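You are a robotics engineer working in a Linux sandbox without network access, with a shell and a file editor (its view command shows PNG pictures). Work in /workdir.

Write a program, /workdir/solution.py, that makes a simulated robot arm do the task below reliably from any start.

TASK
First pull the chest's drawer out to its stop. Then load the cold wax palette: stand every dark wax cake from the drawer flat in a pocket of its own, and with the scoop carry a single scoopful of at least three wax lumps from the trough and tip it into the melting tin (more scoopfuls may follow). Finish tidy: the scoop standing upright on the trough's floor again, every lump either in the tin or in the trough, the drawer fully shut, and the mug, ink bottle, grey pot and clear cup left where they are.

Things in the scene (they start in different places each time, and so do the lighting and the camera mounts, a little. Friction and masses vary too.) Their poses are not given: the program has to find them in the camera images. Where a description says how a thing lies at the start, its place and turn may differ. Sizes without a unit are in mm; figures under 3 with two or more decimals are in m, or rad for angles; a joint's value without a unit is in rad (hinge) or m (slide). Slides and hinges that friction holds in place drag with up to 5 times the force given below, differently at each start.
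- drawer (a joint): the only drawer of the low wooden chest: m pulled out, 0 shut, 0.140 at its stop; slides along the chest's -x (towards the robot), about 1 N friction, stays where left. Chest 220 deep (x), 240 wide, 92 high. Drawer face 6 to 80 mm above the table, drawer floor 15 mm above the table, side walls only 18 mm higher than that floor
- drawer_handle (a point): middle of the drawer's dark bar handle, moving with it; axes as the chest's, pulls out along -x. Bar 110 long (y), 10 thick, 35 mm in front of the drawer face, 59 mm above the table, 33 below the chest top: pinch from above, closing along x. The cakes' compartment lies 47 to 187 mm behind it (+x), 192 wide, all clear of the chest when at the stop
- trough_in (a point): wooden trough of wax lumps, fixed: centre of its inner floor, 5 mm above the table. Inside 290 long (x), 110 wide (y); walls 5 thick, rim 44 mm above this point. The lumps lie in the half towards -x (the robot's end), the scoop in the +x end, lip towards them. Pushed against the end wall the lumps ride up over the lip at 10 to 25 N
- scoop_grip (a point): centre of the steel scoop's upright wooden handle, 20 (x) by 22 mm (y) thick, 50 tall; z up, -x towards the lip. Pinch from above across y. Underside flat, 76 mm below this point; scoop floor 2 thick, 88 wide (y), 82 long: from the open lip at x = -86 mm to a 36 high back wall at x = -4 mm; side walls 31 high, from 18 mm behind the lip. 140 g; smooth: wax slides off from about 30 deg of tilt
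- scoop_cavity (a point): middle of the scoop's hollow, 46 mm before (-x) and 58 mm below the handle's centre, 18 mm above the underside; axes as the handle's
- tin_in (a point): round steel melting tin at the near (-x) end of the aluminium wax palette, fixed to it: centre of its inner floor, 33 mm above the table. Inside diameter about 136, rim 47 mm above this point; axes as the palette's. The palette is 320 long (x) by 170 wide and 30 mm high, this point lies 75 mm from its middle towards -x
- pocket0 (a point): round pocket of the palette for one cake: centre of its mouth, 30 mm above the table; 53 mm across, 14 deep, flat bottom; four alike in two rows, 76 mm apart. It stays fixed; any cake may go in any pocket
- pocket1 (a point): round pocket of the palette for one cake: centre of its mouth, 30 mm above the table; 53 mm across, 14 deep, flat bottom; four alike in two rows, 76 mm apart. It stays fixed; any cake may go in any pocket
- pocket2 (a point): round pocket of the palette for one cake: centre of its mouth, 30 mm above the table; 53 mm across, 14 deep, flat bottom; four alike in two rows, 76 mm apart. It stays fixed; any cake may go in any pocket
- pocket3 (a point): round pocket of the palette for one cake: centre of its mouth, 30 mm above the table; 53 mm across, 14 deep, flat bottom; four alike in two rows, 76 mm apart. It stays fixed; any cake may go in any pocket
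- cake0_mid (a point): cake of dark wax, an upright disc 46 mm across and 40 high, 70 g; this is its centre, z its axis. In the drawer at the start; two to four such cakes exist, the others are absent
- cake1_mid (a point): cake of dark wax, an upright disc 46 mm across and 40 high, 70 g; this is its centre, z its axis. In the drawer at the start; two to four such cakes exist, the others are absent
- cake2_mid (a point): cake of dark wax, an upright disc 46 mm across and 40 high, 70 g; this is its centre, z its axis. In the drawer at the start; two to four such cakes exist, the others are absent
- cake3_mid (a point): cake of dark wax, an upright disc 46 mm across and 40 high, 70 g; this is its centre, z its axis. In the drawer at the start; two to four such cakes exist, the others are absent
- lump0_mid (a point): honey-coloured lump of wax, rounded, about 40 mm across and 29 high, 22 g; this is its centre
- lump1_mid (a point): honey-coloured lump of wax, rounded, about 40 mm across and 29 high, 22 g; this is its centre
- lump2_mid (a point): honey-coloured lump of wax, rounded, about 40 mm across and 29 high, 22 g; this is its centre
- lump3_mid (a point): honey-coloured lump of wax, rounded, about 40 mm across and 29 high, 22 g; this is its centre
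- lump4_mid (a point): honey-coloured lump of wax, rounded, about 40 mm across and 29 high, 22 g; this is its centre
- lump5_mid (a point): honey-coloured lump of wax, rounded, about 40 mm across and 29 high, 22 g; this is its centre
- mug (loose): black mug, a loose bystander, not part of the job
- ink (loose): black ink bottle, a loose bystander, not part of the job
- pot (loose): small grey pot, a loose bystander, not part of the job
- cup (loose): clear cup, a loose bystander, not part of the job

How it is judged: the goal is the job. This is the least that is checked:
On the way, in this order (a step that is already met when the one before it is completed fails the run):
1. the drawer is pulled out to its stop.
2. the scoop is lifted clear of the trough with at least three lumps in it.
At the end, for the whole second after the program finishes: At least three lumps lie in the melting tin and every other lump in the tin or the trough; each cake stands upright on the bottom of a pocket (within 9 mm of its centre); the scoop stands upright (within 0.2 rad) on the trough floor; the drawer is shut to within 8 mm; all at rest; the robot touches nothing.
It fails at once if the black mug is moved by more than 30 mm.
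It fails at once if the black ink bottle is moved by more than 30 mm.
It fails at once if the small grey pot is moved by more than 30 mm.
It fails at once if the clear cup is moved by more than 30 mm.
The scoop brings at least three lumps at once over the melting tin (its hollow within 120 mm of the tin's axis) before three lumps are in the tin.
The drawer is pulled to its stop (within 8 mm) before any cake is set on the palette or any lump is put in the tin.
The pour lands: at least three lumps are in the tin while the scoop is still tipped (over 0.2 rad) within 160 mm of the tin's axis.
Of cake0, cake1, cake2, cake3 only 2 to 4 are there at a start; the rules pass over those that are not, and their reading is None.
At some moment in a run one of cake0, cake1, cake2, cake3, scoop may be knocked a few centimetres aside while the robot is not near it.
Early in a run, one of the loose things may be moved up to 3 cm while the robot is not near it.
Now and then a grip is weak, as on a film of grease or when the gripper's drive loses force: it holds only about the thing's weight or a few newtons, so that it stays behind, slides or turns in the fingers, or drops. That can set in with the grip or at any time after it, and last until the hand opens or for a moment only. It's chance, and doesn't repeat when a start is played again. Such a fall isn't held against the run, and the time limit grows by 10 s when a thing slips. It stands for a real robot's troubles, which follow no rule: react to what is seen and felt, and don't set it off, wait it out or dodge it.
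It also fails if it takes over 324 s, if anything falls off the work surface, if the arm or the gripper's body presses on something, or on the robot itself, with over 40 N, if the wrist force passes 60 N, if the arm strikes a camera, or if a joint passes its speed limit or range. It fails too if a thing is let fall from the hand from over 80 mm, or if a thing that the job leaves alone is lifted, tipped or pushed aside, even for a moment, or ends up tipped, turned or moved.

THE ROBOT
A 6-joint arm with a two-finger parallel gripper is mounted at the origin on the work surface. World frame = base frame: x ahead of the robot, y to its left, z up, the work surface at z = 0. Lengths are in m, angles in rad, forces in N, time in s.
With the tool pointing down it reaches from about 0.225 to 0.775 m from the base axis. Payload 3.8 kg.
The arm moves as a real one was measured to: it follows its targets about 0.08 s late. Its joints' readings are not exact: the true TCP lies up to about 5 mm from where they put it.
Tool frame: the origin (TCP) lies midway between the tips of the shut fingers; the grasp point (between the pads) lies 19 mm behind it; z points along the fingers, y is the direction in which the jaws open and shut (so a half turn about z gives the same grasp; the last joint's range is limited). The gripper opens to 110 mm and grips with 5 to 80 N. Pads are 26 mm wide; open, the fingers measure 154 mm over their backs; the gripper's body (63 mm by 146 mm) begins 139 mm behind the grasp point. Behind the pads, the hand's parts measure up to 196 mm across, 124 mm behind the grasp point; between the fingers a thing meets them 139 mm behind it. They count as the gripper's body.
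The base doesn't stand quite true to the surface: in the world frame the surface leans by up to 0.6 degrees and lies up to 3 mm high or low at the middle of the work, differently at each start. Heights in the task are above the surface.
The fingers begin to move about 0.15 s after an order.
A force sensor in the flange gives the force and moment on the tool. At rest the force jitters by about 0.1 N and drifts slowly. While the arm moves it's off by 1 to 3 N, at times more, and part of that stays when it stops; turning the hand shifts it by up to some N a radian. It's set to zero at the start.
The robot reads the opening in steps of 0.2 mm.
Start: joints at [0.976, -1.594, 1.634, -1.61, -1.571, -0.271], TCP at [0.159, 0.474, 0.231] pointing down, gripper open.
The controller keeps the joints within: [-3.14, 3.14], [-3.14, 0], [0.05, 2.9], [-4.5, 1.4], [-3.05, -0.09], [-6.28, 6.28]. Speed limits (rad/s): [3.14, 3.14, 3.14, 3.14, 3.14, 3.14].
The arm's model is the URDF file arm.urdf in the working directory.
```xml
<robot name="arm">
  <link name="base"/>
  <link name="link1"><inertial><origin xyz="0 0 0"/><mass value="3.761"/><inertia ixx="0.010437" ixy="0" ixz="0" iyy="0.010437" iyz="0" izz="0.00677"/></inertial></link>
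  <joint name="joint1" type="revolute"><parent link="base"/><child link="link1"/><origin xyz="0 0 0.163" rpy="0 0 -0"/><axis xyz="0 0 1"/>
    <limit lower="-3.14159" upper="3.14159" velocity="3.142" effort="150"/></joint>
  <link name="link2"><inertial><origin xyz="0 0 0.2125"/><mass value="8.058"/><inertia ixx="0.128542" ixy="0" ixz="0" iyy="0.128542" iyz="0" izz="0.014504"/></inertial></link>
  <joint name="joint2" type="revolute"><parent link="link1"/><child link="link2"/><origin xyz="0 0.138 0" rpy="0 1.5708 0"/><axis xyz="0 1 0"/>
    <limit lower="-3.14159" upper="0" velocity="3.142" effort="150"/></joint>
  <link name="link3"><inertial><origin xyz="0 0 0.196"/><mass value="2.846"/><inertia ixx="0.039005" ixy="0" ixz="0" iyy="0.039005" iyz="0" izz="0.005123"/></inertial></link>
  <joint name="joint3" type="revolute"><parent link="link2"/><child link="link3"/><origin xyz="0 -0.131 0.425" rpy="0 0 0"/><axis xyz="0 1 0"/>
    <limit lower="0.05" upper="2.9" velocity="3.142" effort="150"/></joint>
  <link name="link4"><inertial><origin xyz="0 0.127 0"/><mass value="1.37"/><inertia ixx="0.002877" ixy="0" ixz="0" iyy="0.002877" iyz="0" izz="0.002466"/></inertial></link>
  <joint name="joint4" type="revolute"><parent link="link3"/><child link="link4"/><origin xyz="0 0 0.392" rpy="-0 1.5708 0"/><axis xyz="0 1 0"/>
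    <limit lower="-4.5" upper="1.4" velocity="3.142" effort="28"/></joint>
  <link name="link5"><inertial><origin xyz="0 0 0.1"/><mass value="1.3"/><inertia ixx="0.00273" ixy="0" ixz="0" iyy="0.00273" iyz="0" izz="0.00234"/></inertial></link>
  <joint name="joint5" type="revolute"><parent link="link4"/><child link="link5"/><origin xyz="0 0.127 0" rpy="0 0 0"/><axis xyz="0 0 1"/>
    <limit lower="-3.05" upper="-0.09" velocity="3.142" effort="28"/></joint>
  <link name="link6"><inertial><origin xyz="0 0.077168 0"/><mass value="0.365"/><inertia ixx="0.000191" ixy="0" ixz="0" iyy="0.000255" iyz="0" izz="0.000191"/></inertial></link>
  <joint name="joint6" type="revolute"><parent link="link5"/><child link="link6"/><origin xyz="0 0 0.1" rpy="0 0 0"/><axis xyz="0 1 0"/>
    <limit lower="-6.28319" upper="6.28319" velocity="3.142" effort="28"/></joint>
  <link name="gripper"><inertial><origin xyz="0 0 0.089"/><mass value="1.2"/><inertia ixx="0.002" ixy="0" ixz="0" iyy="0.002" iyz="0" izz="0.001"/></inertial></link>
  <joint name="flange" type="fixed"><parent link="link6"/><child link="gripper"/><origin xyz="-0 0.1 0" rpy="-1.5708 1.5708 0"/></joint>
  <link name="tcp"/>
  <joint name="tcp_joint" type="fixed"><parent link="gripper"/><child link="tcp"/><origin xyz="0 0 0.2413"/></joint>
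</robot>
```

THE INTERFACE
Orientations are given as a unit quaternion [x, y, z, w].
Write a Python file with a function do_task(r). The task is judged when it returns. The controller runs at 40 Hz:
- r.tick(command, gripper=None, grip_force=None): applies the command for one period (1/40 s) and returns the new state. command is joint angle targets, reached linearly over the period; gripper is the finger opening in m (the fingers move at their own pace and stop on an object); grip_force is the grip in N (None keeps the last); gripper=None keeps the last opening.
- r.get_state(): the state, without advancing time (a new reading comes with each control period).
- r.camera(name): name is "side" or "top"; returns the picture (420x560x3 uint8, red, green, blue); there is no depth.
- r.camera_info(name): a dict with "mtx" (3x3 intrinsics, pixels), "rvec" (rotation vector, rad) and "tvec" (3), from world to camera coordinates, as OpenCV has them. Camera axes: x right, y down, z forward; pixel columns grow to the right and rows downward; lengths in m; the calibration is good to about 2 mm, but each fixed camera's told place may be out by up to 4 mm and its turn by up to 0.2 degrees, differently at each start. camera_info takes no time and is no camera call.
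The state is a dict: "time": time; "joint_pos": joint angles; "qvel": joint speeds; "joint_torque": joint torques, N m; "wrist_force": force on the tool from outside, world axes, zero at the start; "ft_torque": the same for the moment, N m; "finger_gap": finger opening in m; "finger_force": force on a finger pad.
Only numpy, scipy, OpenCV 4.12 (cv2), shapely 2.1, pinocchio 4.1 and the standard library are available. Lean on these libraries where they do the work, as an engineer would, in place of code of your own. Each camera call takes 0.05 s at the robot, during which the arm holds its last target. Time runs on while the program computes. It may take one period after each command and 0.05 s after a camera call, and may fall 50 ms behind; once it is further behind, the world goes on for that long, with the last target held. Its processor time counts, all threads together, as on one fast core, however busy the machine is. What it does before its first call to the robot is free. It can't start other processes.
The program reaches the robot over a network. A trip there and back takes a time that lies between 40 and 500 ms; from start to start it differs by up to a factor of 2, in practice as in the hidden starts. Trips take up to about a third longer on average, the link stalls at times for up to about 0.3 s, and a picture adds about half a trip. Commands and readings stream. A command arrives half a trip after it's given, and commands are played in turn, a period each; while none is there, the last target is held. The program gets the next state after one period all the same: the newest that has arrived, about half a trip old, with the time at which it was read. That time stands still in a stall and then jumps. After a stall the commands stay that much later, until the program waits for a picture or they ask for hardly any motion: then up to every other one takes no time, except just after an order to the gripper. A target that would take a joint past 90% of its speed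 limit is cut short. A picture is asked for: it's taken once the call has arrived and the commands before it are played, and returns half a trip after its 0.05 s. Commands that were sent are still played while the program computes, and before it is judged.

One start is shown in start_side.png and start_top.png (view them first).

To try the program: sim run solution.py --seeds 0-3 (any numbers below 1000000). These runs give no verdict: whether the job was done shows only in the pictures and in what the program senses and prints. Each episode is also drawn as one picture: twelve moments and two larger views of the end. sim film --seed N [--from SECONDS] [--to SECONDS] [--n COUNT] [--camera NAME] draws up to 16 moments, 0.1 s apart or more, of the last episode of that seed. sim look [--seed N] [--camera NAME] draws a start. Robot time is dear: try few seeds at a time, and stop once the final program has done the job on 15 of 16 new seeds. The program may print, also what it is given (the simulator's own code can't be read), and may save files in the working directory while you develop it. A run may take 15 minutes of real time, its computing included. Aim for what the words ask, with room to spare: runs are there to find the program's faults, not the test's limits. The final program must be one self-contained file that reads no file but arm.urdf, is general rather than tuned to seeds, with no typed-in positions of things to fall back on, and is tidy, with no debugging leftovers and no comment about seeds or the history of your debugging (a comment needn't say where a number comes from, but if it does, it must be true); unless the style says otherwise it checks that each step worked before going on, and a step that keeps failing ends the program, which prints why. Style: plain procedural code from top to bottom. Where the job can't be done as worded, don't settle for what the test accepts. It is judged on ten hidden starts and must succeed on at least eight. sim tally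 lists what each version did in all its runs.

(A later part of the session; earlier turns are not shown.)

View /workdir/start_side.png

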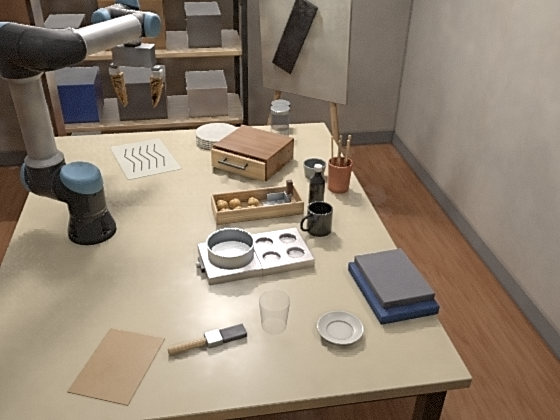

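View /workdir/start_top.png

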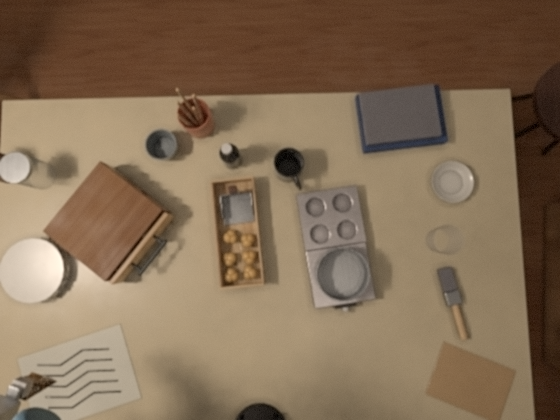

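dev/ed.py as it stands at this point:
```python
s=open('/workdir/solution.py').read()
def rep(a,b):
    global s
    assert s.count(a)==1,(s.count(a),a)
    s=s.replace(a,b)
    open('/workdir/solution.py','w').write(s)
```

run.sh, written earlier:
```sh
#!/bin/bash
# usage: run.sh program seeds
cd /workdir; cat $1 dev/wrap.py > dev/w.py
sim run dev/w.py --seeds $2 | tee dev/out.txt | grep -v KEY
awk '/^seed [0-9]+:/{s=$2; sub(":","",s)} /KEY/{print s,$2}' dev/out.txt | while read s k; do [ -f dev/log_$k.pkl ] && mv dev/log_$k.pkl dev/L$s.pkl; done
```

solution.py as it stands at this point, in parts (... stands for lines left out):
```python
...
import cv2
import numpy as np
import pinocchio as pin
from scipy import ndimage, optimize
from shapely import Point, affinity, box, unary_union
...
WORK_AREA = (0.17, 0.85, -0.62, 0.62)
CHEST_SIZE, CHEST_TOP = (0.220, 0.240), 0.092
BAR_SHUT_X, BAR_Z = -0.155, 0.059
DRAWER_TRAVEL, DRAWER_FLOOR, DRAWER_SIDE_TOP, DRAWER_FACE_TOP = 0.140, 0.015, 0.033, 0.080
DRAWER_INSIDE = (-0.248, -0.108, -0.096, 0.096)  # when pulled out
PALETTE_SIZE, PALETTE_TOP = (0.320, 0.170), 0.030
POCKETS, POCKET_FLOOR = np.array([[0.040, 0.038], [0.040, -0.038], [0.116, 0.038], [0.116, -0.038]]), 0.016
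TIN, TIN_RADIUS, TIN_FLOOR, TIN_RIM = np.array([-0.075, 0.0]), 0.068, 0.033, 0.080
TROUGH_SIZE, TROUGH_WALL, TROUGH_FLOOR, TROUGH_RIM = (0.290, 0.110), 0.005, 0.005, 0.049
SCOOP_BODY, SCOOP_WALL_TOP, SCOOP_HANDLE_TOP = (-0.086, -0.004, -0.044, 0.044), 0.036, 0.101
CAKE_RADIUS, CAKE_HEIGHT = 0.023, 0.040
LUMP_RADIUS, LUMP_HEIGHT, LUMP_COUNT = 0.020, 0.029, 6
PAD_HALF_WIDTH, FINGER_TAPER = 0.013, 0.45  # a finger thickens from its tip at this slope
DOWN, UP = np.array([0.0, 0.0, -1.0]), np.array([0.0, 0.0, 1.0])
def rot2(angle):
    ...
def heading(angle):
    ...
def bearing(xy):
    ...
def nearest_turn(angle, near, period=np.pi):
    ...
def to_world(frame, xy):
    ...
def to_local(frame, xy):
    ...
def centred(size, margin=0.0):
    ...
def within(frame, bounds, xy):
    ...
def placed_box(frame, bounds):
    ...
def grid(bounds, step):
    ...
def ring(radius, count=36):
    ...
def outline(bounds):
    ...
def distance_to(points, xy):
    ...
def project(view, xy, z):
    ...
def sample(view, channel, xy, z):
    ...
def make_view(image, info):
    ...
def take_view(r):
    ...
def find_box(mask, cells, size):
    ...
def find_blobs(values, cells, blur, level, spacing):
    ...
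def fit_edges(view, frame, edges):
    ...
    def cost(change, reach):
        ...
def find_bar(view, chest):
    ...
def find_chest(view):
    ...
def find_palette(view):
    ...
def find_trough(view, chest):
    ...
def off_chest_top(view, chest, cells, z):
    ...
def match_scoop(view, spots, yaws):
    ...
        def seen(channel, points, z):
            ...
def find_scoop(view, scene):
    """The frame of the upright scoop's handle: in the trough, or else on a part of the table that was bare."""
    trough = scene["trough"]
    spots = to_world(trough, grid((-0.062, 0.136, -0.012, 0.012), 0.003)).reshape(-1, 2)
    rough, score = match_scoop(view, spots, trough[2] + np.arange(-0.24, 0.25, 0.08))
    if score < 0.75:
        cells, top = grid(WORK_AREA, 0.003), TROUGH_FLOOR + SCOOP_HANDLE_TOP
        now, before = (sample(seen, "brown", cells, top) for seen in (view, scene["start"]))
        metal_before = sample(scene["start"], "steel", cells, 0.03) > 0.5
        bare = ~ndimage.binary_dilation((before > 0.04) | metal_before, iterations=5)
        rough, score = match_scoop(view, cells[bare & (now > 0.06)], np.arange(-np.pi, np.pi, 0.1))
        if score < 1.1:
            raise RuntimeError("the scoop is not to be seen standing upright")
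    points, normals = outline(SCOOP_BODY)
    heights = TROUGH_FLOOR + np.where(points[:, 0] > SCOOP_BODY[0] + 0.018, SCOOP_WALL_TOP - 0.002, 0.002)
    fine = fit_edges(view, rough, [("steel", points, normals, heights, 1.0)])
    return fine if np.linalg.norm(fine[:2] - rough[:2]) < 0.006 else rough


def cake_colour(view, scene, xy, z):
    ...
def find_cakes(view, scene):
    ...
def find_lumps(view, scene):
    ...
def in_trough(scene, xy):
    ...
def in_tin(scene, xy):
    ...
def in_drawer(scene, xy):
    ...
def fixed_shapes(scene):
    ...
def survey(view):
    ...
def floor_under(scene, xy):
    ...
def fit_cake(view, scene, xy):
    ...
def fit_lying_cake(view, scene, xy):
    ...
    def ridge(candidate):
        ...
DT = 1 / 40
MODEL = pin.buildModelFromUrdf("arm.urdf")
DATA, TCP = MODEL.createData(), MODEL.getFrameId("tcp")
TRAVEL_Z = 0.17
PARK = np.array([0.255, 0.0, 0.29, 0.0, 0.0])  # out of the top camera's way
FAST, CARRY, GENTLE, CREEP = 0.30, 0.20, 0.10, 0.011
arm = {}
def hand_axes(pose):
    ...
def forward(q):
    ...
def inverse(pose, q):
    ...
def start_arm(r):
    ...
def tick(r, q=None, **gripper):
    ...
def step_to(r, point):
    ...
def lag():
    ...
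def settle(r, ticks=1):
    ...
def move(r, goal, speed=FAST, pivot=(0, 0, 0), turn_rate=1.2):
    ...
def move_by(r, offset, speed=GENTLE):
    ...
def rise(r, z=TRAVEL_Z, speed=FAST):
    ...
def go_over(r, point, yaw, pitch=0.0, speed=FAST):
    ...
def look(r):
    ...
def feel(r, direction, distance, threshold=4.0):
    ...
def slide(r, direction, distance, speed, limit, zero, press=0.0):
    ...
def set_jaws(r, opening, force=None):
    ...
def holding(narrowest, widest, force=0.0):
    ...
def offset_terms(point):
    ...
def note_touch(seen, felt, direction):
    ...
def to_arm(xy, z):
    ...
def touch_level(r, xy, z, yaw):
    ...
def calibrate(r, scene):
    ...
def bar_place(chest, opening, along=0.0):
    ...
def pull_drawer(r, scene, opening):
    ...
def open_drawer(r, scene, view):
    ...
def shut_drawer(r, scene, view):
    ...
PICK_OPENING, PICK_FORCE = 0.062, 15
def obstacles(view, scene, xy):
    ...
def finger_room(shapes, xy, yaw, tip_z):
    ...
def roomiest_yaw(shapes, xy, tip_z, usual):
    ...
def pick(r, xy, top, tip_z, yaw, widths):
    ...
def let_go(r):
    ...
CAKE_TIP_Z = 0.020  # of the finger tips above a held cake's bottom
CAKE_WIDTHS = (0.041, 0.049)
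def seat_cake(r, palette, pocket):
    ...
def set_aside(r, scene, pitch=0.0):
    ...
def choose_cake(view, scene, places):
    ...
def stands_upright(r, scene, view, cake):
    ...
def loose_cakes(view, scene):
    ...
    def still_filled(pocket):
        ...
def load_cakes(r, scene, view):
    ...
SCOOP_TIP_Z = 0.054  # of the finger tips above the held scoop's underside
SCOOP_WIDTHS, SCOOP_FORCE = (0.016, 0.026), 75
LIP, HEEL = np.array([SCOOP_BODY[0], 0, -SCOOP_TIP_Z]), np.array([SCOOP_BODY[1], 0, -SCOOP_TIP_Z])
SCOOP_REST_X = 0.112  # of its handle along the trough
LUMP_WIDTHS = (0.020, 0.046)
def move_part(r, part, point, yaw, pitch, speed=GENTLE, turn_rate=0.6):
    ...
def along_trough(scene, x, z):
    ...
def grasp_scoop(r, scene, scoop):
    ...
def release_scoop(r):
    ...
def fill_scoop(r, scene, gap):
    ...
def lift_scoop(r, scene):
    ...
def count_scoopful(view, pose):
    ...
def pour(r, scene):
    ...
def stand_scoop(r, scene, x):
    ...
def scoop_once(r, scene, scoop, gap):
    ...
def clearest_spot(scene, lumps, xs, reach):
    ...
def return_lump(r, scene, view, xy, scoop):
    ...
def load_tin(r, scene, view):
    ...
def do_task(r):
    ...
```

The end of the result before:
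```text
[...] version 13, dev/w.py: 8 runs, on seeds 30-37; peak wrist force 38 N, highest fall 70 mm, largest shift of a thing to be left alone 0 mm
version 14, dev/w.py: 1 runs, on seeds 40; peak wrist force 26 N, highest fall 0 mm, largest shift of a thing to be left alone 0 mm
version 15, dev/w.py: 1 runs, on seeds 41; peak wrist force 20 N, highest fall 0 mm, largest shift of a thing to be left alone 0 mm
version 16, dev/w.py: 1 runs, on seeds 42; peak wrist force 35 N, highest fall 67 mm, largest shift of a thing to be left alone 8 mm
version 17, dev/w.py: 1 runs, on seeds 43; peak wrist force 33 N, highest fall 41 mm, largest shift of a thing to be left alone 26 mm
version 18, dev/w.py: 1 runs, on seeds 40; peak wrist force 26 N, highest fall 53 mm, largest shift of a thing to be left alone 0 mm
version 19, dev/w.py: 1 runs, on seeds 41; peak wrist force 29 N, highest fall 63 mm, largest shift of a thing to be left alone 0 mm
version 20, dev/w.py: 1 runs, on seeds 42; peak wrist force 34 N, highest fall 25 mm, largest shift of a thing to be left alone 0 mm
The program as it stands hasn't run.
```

```bash
cd /workdir && cat > dev/p.py <<'E'
from ed import rep
rep('''    if score < 0.75:
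        cells, top = grid(WORK_AREA, 0.003), TROUGH_FLOOR + SCOOP_HANDLE_TOP''','''    if score < 1.0:
        cells, top = grid(WORK_AREA, 0.003), TROUGH_FLOOR + SCOOP_HANDLE_TOP''')
rep('''        rough, score = match_scoop(view, cells[bare & (now > 0.06)], np.arange(-np.pi, np.pi, 0.1))
        if score < 1.1:
            raise''','''        outside, outside_score = match_scoop(view, cells[bare & (now > 0.06)], np.arange(-np.pi, np.pi, 0.1))
        if outside_score > 1.1:
            rough = outside
        elif score < 0.58:
            raise''')
E
PYTHONPATH=dev python dev/p.py; (cat solution.py dev/inj_scoop.py; echo "PLAN=('lift_scoop',75,0.0225,8)") > dev/a.py; time dev/run.sh dev/a.py 41; ls
```

```text
seed 41: ran (130.37 s, 0.8 s of it while the program computed)
  peaks (forces smoothed over 0.04 s; joint_speed as a share of its limit): {'wrist_N': 37.9, 'joint_speed': 0.52}
  printed:
    INJECT ('lift_scoop', 75, 0.0225, 8) 46.5833
    0 lumps in the scoop
    standing the scoop in the trough anew
    4 lumps in the scoop
    4 lumps in the tin, 2 in the trough
seed 41 drawn, picture: /workdir/pics/film_60_41.png
1 run
arm.urdf
dev
pics
solution.py
start_side.png
start_top.png

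real	1m55.990s
user	0m0.039s
sys	0m0.018s
```

View /workdir/pics/film_60_41.png

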